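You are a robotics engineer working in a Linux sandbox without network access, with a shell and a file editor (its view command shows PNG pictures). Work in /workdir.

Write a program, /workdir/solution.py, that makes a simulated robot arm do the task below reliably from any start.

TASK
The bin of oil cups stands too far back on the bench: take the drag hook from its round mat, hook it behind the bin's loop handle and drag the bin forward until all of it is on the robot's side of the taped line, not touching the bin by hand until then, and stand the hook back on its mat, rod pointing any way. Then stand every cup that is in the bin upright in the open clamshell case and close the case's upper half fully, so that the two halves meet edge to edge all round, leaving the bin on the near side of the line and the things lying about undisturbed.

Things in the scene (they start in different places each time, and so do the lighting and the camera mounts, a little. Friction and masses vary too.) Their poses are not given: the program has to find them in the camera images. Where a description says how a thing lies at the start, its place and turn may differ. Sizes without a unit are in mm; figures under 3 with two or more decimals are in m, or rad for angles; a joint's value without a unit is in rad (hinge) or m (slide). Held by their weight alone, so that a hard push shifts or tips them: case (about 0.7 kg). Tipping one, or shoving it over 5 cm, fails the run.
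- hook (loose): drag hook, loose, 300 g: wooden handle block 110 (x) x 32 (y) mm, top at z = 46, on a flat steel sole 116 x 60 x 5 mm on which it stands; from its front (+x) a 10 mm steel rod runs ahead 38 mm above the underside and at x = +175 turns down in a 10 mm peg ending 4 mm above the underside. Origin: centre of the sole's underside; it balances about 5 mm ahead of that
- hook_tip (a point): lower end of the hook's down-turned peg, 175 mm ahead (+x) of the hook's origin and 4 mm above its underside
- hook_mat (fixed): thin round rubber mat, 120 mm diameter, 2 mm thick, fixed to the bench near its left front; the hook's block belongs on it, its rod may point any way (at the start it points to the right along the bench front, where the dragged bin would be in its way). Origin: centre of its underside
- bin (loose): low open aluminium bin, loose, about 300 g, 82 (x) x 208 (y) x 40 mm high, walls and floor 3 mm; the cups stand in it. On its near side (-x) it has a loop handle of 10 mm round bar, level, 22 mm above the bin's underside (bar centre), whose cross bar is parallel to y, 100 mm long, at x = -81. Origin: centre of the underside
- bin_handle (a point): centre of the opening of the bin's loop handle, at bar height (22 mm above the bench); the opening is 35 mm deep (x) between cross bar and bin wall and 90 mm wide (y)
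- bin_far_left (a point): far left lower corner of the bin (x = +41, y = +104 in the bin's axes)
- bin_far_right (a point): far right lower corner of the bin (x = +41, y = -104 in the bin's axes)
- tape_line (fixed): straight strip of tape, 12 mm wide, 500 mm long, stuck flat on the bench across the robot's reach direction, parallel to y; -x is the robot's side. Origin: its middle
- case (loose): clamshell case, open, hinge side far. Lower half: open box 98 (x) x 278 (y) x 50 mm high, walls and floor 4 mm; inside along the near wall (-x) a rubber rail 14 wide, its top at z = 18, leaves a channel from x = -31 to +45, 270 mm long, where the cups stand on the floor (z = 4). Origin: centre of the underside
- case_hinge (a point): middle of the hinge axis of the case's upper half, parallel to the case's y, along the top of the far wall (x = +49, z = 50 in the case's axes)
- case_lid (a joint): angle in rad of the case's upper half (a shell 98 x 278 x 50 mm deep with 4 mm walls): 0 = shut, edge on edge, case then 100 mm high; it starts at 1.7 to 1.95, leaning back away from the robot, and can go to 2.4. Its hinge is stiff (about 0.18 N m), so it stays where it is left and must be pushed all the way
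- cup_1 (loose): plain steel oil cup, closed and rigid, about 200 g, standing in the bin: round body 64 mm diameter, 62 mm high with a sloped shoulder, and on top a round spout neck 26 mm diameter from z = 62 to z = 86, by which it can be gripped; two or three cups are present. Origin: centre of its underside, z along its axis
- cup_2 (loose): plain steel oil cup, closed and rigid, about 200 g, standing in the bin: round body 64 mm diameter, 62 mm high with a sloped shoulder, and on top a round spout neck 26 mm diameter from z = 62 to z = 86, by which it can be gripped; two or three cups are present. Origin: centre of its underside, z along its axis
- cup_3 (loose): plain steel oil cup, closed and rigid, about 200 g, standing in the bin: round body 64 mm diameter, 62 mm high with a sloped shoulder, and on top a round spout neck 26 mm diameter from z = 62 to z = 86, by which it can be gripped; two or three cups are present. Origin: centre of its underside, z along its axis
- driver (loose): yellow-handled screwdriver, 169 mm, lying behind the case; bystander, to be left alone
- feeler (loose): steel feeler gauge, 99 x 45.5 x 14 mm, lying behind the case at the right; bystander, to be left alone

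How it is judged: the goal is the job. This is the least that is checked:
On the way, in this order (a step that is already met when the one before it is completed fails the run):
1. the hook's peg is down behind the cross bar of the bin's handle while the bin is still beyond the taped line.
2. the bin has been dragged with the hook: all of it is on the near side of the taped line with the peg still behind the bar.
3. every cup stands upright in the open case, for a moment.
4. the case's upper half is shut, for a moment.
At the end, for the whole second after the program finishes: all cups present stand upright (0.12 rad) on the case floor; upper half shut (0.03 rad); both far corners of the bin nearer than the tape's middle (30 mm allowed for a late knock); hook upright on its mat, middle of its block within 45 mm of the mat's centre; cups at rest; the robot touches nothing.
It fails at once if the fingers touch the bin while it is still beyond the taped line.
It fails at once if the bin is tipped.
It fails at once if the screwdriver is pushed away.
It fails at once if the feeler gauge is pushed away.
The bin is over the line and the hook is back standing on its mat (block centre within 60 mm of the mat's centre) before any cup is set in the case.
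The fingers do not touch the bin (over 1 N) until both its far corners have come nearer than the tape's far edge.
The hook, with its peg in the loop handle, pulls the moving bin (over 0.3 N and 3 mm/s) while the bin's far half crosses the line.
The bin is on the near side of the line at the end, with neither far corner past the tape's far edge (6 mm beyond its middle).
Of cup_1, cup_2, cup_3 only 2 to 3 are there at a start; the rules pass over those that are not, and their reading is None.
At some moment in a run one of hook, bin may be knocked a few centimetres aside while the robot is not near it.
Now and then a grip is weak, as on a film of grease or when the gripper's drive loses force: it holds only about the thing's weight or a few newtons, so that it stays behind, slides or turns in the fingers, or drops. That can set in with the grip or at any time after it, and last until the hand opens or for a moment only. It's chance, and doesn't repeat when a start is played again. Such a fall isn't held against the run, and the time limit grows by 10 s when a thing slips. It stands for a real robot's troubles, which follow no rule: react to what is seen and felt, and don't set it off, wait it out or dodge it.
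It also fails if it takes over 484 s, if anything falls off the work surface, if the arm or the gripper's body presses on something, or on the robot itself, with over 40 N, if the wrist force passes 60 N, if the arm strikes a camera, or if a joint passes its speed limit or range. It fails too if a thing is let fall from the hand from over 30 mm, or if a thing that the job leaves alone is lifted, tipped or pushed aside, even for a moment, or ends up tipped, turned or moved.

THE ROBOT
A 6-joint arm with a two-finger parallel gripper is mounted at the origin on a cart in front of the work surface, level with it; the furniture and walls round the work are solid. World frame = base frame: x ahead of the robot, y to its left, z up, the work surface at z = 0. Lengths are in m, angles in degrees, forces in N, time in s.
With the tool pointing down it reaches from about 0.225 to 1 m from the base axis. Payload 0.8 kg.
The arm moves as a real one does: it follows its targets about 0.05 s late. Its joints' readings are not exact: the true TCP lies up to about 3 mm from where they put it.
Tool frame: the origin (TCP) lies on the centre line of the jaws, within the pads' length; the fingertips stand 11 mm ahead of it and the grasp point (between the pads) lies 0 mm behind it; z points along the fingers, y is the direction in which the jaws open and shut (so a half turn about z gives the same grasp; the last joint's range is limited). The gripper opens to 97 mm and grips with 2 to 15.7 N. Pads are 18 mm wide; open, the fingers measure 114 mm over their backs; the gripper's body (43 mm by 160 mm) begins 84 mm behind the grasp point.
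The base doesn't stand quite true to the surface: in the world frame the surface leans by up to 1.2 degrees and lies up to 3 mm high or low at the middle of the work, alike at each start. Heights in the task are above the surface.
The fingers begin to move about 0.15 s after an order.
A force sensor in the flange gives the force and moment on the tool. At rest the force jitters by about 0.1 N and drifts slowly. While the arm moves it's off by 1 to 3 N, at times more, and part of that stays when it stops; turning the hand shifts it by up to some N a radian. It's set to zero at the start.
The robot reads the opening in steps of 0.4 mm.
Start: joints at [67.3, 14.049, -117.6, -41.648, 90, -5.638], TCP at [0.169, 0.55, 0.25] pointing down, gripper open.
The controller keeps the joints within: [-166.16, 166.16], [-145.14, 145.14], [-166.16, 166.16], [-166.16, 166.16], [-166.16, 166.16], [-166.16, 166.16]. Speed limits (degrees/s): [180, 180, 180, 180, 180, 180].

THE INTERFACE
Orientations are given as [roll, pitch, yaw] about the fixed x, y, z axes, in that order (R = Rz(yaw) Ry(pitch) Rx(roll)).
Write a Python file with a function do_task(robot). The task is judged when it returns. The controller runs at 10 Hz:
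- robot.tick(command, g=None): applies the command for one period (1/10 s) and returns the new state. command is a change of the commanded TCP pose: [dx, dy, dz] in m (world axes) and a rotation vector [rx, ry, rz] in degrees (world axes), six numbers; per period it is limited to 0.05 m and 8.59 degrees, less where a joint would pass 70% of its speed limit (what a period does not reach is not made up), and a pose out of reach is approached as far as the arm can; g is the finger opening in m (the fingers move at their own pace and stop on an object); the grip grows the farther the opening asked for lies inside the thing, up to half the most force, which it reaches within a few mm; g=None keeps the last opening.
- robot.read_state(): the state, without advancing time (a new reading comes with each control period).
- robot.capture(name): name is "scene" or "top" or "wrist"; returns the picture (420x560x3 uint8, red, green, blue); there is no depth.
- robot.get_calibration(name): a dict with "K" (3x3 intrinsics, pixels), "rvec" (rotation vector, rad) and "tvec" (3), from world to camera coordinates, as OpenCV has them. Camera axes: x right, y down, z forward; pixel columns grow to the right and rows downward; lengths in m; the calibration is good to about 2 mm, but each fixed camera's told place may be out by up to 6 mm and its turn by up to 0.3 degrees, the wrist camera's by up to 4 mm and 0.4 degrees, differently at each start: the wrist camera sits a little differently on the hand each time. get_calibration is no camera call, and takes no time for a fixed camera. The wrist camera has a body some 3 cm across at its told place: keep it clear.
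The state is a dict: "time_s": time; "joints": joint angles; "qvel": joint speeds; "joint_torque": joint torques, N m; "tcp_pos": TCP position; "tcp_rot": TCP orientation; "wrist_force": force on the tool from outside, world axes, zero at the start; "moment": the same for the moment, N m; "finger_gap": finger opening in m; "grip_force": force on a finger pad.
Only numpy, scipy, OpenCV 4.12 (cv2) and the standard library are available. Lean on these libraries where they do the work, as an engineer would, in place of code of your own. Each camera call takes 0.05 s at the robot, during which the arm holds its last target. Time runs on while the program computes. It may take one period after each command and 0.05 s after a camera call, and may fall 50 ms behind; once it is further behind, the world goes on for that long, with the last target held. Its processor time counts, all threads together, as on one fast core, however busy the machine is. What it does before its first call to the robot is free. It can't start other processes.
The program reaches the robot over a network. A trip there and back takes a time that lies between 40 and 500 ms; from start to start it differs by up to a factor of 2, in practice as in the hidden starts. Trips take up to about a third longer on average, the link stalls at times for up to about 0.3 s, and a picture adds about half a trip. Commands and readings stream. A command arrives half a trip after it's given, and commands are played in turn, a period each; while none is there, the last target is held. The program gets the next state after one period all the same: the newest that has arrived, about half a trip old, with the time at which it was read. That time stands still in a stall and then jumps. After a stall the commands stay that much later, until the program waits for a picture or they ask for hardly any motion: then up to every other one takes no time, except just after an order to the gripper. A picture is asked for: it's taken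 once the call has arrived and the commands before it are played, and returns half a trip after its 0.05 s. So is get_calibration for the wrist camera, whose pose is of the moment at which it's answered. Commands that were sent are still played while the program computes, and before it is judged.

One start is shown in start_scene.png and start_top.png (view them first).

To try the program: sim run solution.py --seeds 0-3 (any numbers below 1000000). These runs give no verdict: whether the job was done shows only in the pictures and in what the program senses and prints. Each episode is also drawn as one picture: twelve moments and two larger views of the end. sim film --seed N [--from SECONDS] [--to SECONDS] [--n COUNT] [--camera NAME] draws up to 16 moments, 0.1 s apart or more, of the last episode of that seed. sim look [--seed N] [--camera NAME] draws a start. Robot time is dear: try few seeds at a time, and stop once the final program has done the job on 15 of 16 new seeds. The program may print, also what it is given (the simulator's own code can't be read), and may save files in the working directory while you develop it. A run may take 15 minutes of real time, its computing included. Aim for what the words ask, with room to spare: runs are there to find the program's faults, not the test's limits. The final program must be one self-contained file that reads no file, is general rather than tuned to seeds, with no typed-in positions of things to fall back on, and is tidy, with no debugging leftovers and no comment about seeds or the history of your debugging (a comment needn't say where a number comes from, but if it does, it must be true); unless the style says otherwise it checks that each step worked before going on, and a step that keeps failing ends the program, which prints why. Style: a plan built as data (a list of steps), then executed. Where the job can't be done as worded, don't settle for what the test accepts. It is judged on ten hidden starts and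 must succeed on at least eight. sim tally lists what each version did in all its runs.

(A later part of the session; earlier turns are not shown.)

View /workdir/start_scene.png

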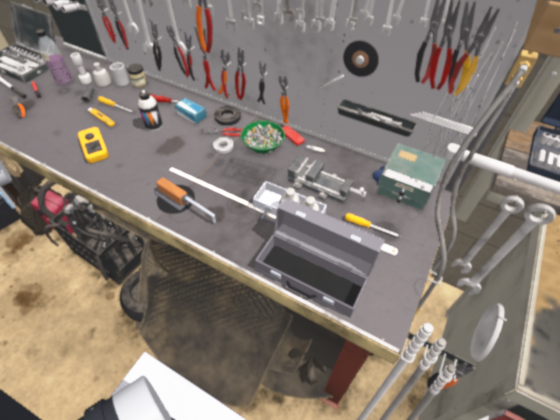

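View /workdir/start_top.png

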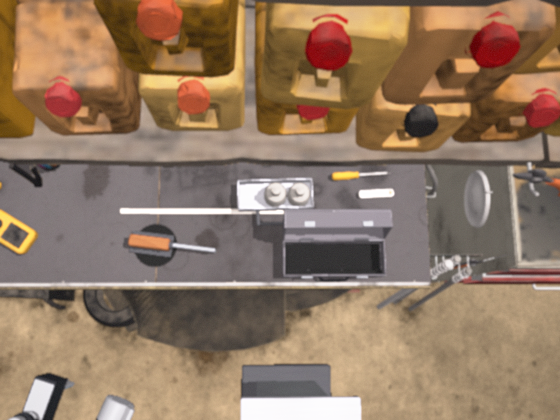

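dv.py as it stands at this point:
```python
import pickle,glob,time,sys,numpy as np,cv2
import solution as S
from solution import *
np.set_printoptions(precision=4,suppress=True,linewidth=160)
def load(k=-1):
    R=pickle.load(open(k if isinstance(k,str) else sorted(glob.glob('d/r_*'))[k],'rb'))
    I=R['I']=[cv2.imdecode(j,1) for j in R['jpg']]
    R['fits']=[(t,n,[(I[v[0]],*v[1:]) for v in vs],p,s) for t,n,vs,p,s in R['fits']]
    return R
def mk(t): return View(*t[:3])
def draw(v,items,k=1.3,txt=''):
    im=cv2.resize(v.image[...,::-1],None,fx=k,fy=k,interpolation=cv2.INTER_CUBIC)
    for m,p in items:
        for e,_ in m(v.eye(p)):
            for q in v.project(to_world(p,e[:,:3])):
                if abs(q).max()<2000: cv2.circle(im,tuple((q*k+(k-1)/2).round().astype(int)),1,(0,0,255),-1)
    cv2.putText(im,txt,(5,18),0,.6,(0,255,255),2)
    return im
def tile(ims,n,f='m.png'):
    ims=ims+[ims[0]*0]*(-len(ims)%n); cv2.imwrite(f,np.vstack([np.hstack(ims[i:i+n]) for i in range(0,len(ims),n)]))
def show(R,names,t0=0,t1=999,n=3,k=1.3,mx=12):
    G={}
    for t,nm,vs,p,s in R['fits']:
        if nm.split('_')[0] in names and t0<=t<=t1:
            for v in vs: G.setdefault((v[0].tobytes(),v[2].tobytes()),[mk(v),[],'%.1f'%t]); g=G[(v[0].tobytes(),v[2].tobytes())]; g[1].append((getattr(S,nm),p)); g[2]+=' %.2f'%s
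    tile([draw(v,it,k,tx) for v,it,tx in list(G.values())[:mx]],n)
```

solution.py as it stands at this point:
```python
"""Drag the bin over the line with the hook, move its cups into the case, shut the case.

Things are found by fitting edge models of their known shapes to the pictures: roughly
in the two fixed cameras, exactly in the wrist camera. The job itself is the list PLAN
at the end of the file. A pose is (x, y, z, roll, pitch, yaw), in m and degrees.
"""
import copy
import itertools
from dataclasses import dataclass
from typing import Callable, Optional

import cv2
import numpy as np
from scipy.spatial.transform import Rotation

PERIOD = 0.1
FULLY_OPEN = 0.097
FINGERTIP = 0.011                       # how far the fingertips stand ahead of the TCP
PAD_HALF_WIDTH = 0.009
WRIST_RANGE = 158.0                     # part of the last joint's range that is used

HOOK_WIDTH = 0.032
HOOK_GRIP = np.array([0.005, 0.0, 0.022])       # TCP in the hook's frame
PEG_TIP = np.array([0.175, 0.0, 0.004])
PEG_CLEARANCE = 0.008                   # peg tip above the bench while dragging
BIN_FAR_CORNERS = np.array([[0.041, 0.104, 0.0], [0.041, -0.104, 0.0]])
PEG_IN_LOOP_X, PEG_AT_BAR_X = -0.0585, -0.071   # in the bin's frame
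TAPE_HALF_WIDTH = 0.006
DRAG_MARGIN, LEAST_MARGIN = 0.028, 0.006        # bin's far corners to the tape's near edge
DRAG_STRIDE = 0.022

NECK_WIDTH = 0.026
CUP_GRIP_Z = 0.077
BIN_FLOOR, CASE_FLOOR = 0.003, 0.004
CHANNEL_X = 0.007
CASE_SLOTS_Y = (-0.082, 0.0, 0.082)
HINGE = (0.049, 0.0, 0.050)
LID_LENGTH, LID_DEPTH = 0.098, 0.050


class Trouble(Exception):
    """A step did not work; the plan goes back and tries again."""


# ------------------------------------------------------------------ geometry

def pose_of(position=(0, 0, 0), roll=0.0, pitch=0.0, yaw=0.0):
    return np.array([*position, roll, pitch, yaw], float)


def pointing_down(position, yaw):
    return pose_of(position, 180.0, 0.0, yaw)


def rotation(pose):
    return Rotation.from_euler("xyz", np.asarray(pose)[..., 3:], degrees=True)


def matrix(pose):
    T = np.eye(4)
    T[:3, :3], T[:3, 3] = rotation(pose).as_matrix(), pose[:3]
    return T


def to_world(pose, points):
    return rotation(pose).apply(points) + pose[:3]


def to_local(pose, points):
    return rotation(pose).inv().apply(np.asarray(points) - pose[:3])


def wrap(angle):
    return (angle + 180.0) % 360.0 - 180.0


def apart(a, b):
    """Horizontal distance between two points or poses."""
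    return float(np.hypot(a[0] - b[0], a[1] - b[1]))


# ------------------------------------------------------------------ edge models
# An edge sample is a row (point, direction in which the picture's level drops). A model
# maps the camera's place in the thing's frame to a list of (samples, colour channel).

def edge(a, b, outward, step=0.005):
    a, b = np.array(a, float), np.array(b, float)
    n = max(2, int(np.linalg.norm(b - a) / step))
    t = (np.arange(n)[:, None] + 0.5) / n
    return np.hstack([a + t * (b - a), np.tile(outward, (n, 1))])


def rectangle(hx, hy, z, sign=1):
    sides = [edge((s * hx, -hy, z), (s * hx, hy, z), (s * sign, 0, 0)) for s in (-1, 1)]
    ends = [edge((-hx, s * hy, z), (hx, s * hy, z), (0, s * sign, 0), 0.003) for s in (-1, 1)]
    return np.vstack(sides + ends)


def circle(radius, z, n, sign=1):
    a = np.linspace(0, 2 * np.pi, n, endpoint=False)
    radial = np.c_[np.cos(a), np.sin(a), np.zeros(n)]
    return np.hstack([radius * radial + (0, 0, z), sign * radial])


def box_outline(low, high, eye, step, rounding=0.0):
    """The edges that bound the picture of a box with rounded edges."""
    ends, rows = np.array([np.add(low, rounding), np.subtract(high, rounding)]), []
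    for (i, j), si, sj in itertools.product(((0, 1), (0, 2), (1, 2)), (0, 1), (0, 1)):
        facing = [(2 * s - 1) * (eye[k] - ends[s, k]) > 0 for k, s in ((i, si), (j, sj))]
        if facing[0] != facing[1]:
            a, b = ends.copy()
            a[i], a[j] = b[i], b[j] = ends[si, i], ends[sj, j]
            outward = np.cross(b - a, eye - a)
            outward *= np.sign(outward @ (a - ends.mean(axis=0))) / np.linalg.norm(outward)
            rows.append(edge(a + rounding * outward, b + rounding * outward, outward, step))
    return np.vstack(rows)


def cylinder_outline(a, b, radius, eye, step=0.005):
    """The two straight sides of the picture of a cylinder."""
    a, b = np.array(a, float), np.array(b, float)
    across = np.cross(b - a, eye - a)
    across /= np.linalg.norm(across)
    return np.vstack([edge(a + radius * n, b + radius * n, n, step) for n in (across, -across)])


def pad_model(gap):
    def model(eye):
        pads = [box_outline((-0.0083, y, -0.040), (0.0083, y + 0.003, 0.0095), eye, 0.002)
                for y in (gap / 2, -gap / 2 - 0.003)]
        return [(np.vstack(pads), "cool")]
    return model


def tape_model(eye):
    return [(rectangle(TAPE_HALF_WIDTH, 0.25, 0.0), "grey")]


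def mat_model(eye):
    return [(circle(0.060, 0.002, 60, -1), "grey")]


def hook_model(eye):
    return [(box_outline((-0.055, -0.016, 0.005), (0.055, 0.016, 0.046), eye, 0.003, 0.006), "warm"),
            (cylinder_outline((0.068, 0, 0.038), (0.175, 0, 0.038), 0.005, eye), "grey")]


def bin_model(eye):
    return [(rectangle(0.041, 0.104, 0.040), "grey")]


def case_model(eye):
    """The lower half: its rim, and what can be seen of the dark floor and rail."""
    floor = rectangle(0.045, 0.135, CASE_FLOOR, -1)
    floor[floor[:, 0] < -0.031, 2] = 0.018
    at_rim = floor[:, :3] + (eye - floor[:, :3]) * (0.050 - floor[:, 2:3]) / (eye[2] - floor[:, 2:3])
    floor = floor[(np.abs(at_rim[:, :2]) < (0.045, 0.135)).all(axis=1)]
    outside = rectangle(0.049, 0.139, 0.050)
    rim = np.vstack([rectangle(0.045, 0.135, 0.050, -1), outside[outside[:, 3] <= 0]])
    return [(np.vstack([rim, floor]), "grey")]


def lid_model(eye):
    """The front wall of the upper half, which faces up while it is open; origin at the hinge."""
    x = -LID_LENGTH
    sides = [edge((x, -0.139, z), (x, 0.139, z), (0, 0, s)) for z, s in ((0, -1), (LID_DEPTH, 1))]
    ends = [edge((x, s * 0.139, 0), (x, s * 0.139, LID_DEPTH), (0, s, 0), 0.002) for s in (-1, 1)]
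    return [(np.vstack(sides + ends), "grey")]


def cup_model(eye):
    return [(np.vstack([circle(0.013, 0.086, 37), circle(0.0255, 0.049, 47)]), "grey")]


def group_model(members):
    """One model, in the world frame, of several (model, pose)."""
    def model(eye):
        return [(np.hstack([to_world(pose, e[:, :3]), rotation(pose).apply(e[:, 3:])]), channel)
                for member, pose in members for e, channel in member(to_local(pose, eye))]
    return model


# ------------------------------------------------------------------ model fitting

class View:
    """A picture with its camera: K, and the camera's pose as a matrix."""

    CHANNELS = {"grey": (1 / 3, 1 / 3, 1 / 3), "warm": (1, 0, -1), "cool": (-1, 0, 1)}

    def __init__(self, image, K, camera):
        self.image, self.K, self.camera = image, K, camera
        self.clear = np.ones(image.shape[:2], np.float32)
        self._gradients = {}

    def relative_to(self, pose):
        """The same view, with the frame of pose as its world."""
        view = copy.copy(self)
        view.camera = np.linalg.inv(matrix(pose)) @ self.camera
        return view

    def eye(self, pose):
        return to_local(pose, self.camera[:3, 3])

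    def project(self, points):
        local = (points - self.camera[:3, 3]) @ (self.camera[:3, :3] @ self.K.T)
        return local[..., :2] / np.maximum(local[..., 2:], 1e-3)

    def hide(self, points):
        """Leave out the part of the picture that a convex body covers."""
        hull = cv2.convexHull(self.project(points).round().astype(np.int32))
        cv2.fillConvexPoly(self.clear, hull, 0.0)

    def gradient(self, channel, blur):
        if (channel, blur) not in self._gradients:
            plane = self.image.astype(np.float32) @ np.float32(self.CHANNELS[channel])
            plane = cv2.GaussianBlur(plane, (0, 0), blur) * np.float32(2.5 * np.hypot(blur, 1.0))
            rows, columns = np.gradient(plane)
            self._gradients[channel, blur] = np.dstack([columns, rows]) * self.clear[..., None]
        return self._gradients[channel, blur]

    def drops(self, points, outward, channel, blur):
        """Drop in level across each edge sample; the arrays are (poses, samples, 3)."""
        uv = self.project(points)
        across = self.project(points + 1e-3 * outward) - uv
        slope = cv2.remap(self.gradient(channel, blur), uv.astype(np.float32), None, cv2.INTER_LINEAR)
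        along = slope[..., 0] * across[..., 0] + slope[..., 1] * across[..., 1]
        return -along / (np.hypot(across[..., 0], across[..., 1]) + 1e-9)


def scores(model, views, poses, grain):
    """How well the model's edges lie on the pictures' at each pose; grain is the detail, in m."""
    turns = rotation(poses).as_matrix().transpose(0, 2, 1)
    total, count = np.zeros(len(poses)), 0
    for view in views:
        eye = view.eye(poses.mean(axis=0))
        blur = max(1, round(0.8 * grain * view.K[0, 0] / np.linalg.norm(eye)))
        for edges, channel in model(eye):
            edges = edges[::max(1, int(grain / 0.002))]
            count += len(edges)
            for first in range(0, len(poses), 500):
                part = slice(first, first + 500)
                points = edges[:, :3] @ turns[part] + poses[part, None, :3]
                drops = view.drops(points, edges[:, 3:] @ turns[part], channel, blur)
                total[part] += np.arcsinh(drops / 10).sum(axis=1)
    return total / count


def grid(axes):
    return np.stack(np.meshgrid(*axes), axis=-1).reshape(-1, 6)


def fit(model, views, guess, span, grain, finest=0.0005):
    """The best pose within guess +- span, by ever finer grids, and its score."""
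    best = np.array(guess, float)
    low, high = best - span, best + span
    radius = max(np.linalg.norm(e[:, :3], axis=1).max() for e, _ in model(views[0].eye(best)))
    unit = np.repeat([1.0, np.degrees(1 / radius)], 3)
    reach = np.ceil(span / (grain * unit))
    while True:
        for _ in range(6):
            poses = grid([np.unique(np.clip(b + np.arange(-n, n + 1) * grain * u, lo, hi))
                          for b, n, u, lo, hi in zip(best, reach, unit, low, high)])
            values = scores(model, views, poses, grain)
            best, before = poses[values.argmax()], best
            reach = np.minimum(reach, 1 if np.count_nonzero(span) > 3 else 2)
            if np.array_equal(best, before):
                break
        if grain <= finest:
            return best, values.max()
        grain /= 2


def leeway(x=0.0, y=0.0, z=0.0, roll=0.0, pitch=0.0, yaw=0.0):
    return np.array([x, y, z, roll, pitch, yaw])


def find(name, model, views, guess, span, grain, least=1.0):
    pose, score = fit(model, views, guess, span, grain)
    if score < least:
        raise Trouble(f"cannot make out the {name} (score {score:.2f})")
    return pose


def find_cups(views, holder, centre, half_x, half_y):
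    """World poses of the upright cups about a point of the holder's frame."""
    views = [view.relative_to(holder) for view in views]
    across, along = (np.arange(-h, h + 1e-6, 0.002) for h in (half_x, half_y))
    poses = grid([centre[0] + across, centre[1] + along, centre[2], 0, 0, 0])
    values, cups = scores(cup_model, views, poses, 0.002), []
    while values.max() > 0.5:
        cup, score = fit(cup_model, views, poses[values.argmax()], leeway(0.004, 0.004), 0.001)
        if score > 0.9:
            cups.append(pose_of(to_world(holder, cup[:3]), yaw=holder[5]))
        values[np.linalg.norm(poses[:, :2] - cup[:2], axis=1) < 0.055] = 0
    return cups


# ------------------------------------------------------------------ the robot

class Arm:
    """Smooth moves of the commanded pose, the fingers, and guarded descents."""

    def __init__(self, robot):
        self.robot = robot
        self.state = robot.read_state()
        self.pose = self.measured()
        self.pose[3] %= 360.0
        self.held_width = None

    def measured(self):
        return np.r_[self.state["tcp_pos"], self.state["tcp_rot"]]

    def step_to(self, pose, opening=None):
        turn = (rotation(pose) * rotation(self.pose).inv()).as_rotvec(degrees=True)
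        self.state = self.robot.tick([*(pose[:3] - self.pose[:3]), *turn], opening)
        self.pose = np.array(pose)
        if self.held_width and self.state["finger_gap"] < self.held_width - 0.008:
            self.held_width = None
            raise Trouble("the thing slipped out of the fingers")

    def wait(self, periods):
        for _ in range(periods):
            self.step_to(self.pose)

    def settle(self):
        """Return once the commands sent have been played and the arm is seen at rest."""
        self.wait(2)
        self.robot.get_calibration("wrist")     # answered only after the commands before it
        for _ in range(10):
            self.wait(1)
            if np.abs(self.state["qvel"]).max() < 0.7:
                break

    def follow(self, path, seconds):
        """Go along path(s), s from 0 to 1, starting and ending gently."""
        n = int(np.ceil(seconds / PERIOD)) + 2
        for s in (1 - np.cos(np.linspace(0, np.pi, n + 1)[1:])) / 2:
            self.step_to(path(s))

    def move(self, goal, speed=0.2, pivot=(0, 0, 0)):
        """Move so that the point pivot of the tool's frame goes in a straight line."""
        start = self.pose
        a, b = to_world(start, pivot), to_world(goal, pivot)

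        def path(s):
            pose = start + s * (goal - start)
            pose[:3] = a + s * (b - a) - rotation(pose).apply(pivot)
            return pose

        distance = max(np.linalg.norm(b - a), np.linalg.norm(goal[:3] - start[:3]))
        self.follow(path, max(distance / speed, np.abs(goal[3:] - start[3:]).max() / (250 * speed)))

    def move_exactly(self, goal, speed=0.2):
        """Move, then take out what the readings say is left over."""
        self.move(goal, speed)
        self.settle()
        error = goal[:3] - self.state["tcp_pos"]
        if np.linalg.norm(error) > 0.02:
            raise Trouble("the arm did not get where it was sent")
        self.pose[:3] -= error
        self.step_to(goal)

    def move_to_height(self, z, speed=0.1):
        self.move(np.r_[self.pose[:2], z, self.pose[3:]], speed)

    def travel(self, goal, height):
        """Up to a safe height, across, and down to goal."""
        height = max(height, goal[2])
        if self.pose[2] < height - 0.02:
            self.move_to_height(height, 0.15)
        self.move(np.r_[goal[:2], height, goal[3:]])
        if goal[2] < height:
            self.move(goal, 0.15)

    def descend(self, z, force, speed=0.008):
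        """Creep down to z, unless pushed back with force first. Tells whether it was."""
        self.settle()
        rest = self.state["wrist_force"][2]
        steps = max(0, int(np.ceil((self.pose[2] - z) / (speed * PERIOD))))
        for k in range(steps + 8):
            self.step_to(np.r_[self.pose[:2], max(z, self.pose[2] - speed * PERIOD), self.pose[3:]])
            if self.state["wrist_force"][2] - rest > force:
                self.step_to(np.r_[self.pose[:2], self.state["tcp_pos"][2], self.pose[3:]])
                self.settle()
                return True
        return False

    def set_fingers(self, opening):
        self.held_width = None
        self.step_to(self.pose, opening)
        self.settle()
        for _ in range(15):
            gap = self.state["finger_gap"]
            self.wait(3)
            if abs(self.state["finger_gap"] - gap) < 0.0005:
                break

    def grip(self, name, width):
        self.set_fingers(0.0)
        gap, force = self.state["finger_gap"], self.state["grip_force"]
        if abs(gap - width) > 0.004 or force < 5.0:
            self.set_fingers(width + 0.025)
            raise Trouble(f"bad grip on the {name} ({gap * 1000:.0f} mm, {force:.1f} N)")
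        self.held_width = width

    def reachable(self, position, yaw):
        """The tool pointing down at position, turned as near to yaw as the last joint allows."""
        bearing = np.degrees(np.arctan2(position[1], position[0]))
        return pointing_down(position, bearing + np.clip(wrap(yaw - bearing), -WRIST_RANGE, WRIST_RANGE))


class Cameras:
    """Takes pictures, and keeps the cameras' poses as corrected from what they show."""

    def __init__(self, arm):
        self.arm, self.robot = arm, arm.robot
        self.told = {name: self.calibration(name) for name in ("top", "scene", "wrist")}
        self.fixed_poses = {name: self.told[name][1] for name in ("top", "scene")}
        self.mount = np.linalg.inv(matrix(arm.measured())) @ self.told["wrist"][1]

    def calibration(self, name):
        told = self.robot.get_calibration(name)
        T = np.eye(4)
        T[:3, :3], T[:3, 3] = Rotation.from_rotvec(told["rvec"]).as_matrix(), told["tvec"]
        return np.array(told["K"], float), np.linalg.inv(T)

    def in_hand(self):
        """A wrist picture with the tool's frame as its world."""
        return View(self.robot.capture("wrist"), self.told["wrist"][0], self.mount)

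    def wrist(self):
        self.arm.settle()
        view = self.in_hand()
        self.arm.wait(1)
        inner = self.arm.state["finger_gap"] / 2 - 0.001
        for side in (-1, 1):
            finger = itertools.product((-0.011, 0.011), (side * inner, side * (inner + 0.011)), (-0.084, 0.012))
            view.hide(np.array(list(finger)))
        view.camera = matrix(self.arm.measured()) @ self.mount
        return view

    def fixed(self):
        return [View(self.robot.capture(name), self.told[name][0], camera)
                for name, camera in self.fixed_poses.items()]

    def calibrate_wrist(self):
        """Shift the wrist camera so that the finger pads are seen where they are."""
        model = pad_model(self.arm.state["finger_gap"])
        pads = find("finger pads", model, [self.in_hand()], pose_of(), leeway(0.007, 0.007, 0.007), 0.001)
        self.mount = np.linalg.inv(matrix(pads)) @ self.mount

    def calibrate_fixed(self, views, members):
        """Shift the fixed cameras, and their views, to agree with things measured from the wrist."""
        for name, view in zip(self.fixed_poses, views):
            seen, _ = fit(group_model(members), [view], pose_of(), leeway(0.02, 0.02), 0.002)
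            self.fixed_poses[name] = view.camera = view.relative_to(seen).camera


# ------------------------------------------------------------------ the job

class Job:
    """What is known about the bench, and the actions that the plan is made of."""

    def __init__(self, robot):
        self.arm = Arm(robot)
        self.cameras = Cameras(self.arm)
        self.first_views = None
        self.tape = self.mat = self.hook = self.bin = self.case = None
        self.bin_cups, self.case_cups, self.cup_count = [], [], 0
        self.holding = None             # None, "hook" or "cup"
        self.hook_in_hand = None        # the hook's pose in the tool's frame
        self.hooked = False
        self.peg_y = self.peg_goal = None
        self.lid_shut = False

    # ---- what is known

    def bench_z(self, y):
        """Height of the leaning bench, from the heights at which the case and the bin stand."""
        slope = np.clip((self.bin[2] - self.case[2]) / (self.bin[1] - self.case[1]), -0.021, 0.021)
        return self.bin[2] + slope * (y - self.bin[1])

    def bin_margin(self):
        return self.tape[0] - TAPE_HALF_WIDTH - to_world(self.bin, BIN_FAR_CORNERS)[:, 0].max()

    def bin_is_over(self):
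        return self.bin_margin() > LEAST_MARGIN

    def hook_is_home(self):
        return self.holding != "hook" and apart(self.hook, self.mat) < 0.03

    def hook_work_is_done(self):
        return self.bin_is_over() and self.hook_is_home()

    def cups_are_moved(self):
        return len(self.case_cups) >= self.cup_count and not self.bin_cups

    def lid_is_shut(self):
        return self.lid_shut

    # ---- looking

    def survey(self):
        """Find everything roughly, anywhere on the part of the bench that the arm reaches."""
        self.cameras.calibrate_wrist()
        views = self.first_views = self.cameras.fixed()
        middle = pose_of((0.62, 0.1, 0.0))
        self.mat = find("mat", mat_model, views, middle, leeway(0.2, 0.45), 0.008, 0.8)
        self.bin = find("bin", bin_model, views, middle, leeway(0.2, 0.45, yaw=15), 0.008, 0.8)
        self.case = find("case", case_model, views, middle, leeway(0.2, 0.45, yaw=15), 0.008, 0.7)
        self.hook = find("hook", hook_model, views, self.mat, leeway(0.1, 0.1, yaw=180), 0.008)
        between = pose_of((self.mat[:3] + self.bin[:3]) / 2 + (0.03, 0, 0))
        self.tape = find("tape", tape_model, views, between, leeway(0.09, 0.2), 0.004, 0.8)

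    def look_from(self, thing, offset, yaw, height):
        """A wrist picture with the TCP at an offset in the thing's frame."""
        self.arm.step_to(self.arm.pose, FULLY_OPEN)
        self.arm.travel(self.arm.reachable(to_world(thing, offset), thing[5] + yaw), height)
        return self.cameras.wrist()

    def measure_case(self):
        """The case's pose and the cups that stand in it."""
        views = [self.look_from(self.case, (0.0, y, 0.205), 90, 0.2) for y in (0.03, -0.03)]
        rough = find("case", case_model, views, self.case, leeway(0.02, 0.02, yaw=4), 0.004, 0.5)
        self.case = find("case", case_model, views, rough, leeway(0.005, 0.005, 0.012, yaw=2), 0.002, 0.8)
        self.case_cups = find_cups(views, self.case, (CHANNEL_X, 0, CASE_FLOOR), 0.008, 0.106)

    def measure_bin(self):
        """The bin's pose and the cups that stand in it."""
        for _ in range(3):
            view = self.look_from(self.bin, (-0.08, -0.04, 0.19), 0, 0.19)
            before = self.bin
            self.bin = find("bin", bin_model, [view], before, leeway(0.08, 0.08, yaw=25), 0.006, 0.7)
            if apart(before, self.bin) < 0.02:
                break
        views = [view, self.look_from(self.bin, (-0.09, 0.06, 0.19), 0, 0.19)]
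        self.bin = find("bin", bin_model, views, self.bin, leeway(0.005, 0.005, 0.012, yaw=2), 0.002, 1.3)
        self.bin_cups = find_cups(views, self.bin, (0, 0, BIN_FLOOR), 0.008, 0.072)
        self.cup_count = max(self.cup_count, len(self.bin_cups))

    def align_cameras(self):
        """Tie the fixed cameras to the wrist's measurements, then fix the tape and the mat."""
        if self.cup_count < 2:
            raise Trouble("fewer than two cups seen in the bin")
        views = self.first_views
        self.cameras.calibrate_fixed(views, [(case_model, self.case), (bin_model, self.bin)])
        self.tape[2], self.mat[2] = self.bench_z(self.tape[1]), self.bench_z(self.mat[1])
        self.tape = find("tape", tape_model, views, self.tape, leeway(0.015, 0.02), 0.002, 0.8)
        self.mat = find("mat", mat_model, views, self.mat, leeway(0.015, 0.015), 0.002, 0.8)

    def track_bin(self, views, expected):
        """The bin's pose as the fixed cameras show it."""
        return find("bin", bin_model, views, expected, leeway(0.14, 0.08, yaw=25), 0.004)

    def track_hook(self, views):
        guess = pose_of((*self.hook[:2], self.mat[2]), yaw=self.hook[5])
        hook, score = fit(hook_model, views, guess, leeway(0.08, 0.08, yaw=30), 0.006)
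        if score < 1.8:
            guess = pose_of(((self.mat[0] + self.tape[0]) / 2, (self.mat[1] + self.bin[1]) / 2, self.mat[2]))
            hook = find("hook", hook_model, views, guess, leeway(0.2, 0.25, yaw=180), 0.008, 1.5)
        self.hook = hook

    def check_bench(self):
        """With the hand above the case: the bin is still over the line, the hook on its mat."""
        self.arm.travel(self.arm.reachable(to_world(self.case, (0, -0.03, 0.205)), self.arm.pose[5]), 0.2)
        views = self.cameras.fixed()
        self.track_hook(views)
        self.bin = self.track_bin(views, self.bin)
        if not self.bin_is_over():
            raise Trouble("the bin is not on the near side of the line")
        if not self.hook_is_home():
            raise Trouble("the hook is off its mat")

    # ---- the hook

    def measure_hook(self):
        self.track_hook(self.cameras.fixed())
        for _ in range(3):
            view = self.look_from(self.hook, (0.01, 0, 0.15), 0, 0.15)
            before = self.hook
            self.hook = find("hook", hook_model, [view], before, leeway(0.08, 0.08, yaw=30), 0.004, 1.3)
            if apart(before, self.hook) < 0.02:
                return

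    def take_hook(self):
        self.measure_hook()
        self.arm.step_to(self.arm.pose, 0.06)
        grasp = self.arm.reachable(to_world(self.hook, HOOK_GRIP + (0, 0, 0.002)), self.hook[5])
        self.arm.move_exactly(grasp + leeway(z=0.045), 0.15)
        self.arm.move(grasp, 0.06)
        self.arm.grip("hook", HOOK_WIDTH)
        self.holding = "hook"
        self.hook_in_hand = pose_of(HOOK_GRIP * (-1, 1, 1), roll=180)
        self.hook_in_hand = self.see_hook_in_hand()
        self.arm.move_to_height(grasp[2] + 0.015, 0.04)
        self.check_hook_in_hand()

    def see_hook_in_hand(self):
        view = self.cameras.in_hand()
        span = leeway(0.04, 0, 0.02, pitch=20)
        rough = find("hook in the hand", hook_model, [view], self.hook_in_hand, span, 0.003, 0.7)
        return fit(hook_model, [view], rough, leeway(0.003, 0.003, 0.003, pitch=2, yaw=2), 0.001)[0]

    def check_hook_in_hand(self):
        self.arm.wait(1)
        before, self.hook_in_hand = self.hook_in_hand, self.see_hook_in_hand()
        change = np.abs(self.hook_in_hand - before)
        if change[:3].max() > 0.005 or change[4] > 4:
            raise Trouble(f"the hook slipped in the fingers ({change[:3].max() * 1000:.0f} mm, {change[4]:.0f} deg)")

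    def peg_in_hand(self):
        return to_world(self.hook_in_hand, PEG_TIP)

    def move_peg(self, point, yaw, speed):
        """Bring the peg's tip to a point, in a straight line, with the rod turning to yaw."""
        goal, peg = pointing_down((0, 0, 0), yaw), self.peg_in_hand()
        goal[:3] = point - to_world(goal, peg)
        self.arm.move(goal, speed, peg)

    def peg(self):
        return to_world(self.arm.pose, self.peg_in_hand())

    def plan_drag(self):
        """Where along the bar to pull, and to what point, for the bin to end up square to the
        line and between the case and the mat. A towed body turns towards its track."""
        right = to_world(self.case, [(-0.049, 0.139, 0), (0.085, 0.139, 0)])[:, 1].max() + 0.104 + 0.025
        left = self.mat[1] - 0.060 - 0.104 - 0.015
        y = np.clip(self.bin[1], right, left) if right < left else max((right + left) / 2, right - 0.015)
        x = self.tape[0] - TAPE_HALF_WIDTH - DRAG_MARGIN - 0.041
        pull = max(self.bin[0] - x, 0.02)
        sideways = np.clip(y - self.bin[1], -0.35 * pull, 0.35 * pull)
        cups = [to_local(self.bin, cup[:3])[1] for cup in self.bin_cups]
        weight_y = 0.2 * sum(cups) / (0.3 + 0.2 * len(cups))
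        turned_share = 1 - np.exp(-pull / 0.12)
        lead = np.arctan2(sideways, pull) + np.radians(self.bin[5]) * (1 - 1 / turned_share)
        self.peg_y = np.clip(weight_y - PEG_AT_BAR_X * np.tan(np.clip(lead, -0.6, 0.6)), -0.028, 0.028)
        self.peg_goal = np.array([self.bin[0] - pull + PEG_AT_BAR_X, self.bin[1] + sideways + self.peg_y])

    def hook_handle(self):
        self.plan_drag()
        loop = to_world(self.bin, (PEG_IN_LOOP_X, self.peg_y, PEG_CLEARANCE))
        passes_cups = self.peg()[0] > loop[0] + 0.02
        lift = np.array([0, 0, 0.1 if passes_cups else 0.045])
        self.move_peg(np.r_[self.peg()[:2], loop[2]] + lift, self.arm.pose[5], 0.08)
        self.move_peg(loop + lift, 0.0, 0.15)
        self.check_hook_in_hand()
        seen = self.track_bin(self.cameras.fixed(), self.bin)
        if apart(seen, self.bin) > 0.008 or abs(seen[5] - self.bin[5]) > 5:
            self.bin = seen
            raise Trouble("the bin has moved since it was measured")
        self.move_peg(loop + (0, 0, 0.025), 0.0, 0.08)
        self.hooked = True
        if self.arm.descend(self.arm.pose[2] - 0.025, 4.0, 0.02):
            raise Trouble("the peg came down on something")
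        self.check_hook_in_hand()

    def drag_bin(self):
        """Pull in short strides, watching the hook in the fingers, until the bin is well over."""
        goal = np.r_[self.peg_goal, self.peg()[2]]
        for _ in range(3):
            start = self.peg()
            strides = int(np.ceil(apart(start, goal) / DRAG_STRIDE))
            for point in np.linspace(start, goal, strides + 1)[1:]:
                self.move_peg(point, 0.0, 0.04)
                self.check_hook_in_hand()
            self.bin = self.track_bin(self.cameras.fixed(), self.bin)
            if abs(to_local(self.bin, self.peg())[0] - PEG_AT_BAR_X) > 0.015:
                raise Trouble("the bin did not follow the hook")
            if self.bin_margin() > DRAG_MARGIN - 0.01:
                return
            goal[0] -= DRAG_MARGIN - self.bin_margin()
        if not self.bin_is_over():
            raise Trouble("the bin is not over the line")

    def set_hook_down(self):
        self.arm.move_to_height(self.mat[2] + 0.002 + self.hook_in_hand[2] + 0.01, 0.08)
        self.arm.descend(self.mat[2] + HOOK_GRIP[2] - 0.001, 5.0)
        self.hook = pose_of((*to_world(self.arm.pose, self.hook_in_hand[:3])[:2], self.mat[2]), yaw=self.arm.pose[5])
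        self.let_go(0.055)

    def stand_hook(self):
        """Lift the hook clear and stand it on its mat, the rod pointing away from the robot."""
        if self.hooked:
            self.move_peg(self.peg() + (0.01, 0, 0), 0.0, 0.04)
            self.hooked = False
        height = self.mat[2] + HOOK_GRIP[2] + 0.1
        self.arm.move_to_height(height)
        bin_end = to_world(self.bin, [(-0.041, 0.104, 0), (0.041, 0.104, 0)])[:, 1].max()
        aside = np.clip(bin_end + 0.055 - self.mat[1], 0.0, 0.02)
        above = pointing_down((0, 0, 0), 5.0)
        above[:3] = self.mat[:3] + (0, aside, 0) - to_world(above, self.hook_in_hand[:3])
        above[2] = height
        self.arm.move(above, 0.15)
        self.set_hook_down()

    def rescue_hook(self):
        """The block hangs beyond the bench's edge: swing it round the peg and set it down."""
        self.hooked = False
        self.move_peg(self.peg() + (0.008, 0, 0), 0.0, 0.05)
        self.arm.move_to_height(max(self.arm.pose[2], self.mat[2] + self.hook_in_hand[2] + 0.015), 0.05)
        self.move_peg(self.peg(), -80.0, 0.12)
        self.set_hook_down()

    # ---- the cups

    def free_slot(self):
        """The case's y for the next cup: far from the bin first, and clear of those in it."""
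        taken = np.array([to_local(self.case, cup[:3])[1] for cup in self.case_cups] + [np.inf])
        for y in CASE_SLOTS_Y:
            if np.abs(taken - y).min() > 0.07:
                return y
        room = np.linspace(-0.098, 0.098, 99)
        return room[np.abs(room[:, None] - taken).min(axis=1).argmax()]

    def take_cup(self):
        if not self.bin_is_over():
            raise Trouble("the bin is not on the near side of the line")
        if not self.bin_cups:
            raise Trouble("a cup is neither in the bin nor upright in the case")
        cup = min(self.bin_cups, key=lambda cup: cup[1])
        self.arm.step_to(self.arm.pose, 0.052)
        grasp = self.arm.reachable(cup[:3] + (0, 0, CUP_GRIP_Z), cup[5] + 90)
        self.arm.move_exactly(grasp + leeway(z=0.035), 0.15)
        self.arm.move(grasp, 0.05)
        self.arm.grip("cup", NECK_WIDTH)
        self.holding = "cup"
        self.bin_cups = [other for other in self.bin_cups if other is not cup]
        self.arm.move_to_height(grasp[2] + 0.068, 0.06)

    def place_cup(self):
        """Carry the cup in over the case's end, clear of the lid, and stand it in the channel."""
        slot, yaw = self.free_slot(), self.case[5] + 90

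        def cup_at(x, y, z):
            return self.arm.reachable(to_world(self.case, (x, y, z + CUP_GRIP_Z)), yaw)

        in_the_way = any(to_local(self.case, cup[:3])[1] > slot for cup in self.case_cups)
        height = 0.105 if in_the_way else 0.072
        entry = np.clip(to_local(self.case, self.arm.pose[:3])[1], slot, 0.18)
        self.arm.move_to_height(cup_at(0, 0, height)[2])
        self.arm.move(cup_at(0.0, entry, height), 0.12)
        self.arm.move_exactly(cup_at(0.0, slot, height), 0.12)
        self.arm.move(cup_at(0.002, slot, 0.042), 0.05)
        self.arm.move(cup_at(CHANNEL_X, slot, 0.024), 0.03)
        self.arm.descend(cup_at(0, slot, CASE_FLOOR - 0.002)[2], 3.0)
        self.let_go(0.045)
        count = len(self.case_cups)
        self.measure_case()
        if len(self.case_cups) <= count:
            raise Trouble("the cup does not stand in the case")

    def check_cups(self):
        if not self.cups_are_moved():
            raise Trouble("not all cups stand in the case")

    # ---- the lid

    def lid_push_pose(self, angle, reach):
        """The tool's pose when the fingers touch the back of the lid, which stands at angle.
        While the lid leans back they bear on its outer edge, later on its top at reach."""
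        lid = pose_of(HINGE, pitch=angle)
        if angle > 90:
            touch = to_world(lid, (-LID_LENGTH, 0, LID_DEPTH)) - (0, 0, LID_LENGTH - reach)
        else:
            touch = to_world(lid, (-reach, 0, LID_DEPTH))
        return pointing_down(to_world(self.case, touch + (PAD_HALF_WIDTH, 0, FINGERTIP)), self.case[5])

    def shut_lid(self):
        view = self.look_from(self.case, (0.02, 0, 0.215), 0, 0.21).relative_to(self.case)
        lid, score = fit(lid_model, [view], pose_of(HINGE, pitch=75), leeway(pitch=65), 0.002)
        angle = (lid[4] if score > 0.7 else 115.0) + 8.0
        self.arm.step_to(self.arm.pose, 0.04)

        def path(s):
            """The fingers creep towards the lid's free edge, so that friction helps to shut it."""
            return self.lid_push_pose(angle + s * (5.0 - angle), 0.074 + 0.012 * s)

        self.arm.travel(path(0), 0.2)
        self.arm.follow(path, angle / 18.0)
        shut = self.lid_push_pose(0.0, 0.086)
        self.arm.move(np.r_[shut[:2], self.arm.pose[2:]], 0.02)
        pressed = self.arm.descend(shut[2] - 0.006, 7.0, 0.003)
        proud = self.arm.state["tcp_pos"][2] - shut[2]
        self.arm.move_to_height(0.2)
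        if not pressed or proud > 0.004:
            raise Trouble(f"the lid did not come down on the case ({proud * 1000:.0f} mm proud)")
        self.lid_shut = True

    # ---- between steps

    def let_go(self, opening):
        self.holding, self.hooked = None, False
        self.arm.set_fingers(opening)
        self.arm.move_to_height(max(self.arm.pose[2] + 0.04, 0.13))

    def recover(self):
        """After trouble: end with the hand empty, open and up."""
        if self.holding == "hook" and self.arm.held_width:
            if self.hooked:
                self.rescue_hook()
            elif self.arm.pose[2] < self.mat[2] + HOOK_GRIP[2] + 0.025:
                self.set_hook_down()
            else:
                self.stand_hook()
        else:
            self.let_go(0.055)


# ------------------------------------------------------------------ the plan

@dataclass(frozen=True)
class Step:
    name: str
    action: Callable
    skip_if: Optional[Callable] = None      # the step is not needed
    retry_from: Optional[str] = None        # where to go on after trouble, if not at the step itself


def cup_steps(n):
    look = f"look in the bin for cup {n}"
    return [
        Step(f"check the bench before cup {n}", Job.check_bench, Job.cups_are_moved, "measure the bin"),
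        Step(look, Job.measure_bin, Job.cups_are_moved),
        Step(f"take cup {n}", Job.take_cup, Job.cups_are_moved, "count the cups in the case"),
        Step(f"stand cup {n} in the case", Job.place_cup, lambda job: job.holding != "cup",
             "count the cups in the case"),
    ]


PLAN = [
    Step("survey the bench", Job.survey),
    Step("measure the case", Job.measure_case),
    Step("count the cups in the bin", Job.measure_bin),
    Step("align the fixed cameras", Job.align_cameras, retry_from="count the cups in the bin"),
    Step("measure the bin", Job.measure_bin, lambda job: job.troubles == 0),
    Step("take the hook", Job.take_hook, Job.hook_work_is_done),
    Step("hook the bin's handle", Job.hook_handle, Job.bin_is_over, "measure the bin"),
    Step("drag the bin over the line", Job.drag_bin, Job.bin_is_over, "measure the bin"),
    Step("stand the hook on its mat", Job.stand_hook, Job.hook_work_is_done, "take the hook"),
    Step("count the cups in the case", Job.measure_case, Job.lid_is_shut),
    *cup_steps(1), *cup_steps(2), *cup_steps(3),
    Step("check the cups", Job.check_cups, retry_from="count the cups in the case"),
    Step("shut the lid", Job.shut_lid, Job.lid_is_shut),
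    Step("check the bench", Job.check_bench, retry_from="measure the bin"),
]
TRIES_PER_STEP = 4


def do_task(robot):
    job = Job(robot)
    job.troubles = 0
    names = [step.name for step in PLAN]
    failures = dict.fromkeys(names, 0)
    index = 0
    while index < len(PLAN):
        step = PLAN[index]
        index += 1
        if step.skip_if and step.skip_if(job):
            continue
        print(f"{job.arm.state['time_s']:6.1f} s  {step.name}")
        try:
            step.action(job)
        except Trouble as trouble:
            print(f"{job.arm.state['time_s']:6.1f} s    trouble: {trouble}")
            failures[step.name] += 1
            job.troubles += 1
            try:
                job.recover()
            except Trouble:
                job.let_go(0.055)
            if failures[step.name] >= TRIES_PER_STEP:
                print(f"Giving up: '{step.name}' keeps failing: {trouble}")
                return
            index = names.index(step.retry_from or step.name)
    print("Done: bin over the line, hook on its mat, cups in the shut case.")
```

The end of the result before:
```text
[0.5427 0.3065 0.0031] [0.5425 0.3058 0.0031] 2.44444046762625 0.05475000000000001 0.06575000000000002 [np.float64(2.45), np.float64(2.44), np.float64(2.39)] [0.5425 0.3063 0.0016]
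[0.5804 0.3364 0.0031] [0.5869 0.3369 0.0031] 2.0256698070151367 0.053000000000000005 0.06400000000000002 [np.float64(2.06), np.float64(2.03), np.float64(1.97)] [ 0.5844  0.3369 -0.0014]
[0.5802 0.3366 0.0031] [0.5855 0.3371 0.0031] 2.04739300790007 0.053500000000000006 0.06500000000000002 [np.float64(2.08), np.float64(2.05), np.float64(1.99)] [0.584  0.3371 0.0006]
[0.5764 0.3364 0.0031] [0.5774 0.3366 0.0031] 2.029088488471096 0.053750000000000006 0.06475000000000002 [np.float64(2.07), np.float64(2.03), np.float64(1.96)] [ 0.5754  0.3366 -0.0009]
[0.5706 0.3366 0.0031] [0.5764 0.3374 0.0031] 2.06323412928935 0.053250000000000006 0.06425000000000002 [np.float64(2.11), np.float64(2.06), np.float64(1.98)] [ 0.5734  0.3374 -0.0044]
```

```bash
cd /workdir; cat > ed.py <<'E'
def edit(pairs,f='solution.py'):
    s=open(f).read()
    for p in pairs:
        if len(p)==2:
            assert s.count(p[0])==1,(s.count(p[0]),p[0]); s=s.replace(*p)
        else:
            assert s.count(p[0])==1,(s.count(p[0]),p[0]); a=s.index(p[0]); b=s.index(p[1],a+1) if p[1] else len(s); s=s[:a]+p[2]+s[b:]
    open(f,'w').write(s)
E
python3 - <<'E'
from ed import edit
edit([
('def hook_model','def case_model','''def hook_model(eye):
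    """The wooden block, the rod, and both ends of the dark collar between them."""
    block = box_outline((-0.055, -0.016, 0.005), (0.055, 0.016, 0.046), eye, 0.003, 0.006)
    wood = [block[block[:, 0] < 0.048], edge((0.0545, -0.006, 0.046), (0.0545, 0.006, 0.046), (1, 0, 0), 0.001)]
    steel = [cylinder_outline((0.070, 0, 0.038), (0.175, 0, 0.038), 0.0045, eye),
             edge((0.0655, -0.004, 0.043), (0.0655, 0.004, 0.043), (-1, 0, 0), 0.0007)]
    return [(np.vstack(wood), "warm"), (np.vstack(steel), "grey")]


def bin_model(eye):
    return [(rectangle(0.041, 0.104, 0.040), "grey")]


def bin_rim_model(eye):
    """Both edges of the bin's thin bright rim, which only the wrist camera tells apart."""
    return [(np.vstack([rectangle(0.041, 0.104, 0.040), rectangle(0.038, 0.101, 0.040, -1)]), "grey")]


'''),
('    def descend','    def set_fingers','''    def descend(self, z, force, lead):
        """Creep down to z, unless pushed back with force first; tells whether it was. The
        command never leads the reading by more than lead, which bounds the force whatever
        the link's delay."""
        self.settle()
        rest = self.state["wrist_force"][2]
        offset = self.pose[2] - self.state["tcp_pos"][2]
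        periods_at_goal = 0
        for _ in range(200):
            seen = self.state["tcp_pos"][2] + offset
            if self.state["wrist_force"][2] - rest > force:
                self.step_to(np.r_[self.pose[:2], seen, self.pose[3:]])
                self.settle()
                return True
            lower = min(self.pose[2], max(z, self.pose[2] - lead / 4, seen - lead))
            self.step_to(np.r_[self.pose[:2], lower, self.pose[3:]])
            periods_at_goal += lower <= z
            if periods_at_goal > 7:
                break
        return False

'''),
('''        rough = find("case"''','''        self.case_cups = ''','''        rough, _ = fit(case_model, views, self.case, leeway(0.02, 0.02, yaw=3), 0.002, 0.002)
        self.case = find("case", case_model, views, rough, leeway(0.003, 0.003, 0.012, yaw=1), 0.002, 0.8)
'''),
('''        self.bin = find("bin", bin_model, views, self.bin, leeway(0.005, 0.005, 0.012, yaw=2), 0.002, 1.3)
''','''        rough, _ = fit(bin_rim_model, views, self.bin, leeway(0.024, 0.016, yaw=5), 0.002, 0.002)
        self.bin = find("bin", bin_rim_model, views, rough, leeway(0.003, 0.003, 0.008, yaw=2), 0.002)
'''),
('''        views = self.first_views
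''','''        views, self.first_views = self.first_views, None
'''),
('''    def hook_is_home''','''    def cameras_are_aligned(self):
        return self.first_views is None

    def hook_is_home'''),
('    def track_bin','    def check_bench','''    def track_bin(self, views, expected):
        """The bin's pose as the fixed cameras show it: where expected, or else round about."""
        pose, score = fit(bin_model, views, expected, leeway(0.02, 0.02, yaw=8), 0.002, 0.001)
        wider, _ = fit(bin_model, views, expected, leeway(0.15, 0.09, yaw=25), 0.008, 0.008)
        if apart(wider, pose) > 0.015:
            other, other_score = fit(bin_model, views, wider, leeway(0.02, 0.02, yaw=8), 0.002, 0.001)
            if other_score > score:
                pose, score = other, other_score
        if score < 0.9:
            raise Trouble(f"cannot make out the bin (score {score:.2f})")
        return pose

    def track_hook(self, views):
        """The hook's pose in whichever fixed camera shows it better; the arm may hide it from one."""
        near = pose_of((*self.hook[:2], self.mat[2]), yaw=self.hook[5])
        anywhere = pose_of(((self.mat[0] + self.tape[0]) / 2, (self.mat[1] + self.bin[1]) / 2, self.mat[2]))
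        for guess, span in ((near, leeway(0.08, 0.08, yaw=30)), (anywhere, leeway(0.2, 0.25, yaw=180))):
            hook, score = max((fit(hook_model, [view], guess, span, 0.008) for view in views), key=lambda f: f[1])
            if score > 1.8:
                self.hook = hook
                return
        raise Trouble(f"cannot make out the hook (score {score:.2f})")

'''),
('''        self.track_hook(views)
        self.bin = self.track_bin(views, self.bin)''','''        self.track_hook(views)
        self.bin = self.track_bin(views[:1], self.bin)      # the arm hides it from the scene camera'''),
('    def see_hook_in_hand','    def peg_in_hand','''    def see_hook_in_hand(self):
        """Seen from above, a turn in the fingers shows as a shift of the collar, so x and z do."""
        view = self.cameras.in_hand()
        return find("hook in the hand", hook_model, [view], self.hook_in_hand, leeway(0.04, 0, 0.03), 0.0015, 0.8)

    def check_hook_in_hand(self):
        self.arm.wait(1)
        before, self.hook_in_hand = self.hook_in_hand, self.see_hook_in_hand()
        slip = np.linalg.norm(self.hook_in_hand - before)
        if slip > 0.005:
            raise Trouble(f"the hook slipped {slip * 1000:.0f} mm in the fingers")

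'''),
('-0.028, 0.028)','-0.031, 0.031)'),
('''        self.move_peg(loop + lift, 0.0, 0.15)''','    def drag_bin','''        self.move_peg(loop + lift, self.bin[5] - 65.0, 0.12)       # the block stays over the bench
        self.check_hook_in_hand()
        seen = self.track_bin(self.cameras.fixed(), self.bin)
        if apart(seen, self.bin) > 0.01:
            self.bin = seen
            raise Trouble("the bin has moved since it was measured")
        self.move_peg(loop + (0, 0, 0.035), 0.0, 0.2)
        self.hooked = True
        self.move_peg(loop, 0.0, 0.05)
        self.check_hook_in_hand()

'''),
('''                self.move_peg(point, 0.0, 0.04)''','''                self.move_peg(point, 0.0, 0.05)'''),
('''            self.bin = self.track_bin(self.cameras.fixed(), self.bin)
''','''            expected = np.r_[goal[:2] - (PEG_AT_BAR_X, self.peg_y), self.bin[2:]]
            self.bin = self.track_bin(self.cameras.fixed(), expected)
'''),
('DRAG_STRIDE = 0.022','DRAG_STRIDE = 0.025'),
('''        self.arm.move_to_height(self.mat[2] + 0.002 + self.hook_in_hand''','''        self.hook = pose_of((*to_w''','''        above = self.mat[2] + self.hook_in_hand[2] + 0.012
        if self.arm.pose[2] > above:
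            self.arm.move_to_height(above, 0.08)
        self.arm.descend(self.mat[2] + HOOK_GRIP[2], 4.0, 0.002)
'''),
('''        self.arm.move(cup_at(0.0, entry''','''        self.let_go(0.045)''','''        self.arm.move(cup_at(0.002, entry, height), 0.12)
        self.arm.move_exactly(cup_at(CHANNEL_X - 0.002, slot, height), 0.12)
        self.arm.move(cup_at(CHANNEL_X, slot, 0.024), 0.05)
        self.arm.descend(cup_at(0, slot, CASE_FLOOR - 0.001)[2], 3.0, 0.004)
'''),
('7.0, 0.003)','7.0, 0.0015)'),
('''        else:
            self.let_go(0.055)


''','''        else:
            self.empty_hand()

    def empty_hand(self):
        """Fingers that have lost their thing may rest on it, so they rise before they open."""
        self.arm.held_width = None
        if self.arm.state["finger_gap"] < 0.02:
            self.arm.move_to_height(self.arm.pose[2] + 0.02)
        self.let_go(0.055)


'''),
('''    Step("count the cups in the bin"''','''    Step("take the hook"''','''    Step("measure the bin", Job.measure_bin),
    Step("align the fixed cameras", Job.align_cameras, Job.cameras_are_aligned, "measure the bin"),
'''),
('    job.troubles = 0\n',''),('            job.troubles += 1\n',''),
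('                job.let_go(0.055)','                job.empty_hand()'),
])
E
sed -i "s/nm.split('_')\[0\] in names/nm.split('_')[0] in names/" dv.py
cat > t8.py <<'E'
from dv import *
R=load()
for t,n,vs,p,s in R['fits']:
    V=[mk(v) for v in vs]
    if n=='hook_model' and p[3]==180 and p[1]==0 and s!=0: print(t,*fit(hook_model,V,pose_of((-.005,0,.022),180),leeway(.04,0,.03),.0015))
    if n=='bin_model' and len(V)==2 and V[0].camera[2,3]<.6:
        t=time.time();r,_=fit(bin_rim_model,V,p,leeway(0.024, 0.016, yaw=5), 0.002, 0.002);print('bin',*fit(bin_rim_model,V,r,leeway(0.003, 0.003, 0.008, yaw=2),.002),time.time()-t)
E
python3 t8.py | uniq
```

```text
bin [ 0.7122  0.2145 -0.0005  0.      0.     -2.3022] 2.9985850041296453 0.41327881813049316
bin [ 0.712   0.2156 -0.0005  0.      0.     -2.2416] 2.8544310647137388 0.3880016803741455
bin [ 0.7126  0.215  -0.0005  0.      0.     -2.4227] 2.917732718252951 0.39423131942749023
46.475 [ -0.0031   0.       0.0265 180.       0.       0.    ] 2.2414237209981467
47.1083 [ -0.0031   0.       0.0265 180.       0.       0.    ] 2.2414237209981467
48.975 [ -0.0031   0.       0.0269 180.       0.       0.    ] 2.2034065526062916
49.8083 [ -0.0031   0.       0.0269 180.       0.       0.    ] 2.2034065526062916
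54.7583 [ -0.0031   0.       0.0272 180.       0.       0.    ] 1.872054712127366
55.5917 [ -0.0031   0.       0.0272 180.       0.       0.    ] 1.872054712127366
bin [ 0.7121  0.2145 -0.0005  0.      0.     -2.3015] 2.919804873268624 0.3766500949859619
82.8 [  0.001    0.       0.0257 180.       0.       0.    ] 1.742885538293648
83.775 [  0.001    0.       0.0257 180.       0.       0.    ] 1.742885538293648
85.5917 [  0.001    0.       0.0257 180.       0.       0.    ] 1.7248595944787732
86.5417 [  0.001    0.       0.0257 180.       0.       0.    ] 1.7248595944787732
91.0 [  0.001    0.       0.0265 180.       0.       0.    ] 1.7910097456077148
91.8333 [  0.001    0.       0.0265 180.       0.       0.    ] 1.7910097456077148
bin [ 0.7121  0.2149 -0.001   0.      0.     -2.3015] 2.984274593634161 0.39629483222961426
118.7 [ -0.0001   0.       0.0265 180.       0.       0.    ] 1.7586126126597799
119.3833 [ -0.0001   0.       0.0265 180.       0.       0.    ] 1.7586126126597799
121.1833 [ -0.0001   0.       0.0265 180.       0.       0.    ] 1.7472722583459126
121.8083 [ -0.0001   0.       0.0265 180.       0.       0.    ] 1.7472722583459126
126.3417 [ -0.0001   0.       0.0272 180.       0.       0.    ] 1.836709597608731
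127.275 [ -0.0001   0.       0.0272 180.       0.       0.    ] 1.836709597608731
bin [ 0.7121  0.2149 -0.001   0.      0.     -2.3015] 2.986242467434935 0.3810126781463623
154.3583 [ -0.0039   0.       0.0269 180.       0.       0.    ] 1.7736789836327187
155.1083 [ -0.0039   0.       0.0269 180.       0.       0.    ] 1.7736789836327187
157.0333 [ -0.0054   0.       0.0411 180.       0.       0.    ] 1.8928782300805442
157.8583 [ -0.0054   0.       0.0411 180.       0.       0.    ] 1.8928782300805442
172.15 [ -0.0005   0.       0.0272 180.       0.       0.    ] 1.7925340165632937
172.8583 [ -0.0005   0.       0.0272 180.       0.       0.    ] 1.7925340165632937
174.675 [ -0.0005   0.       0.0276 180.       0.       0.    ] 1.7751451576528166
175.45 [ -0.0005   0.       0.0276 180.       0.       0.    ] 1.7751451576528166
179.4167 [ -0.0005   0.       0.0284 180.       0.       0.    ] 1.855160282765285
180.2167 [ -0.0005   0.       0.0284 180.       0.       0.    ] 1.855160282765285
```

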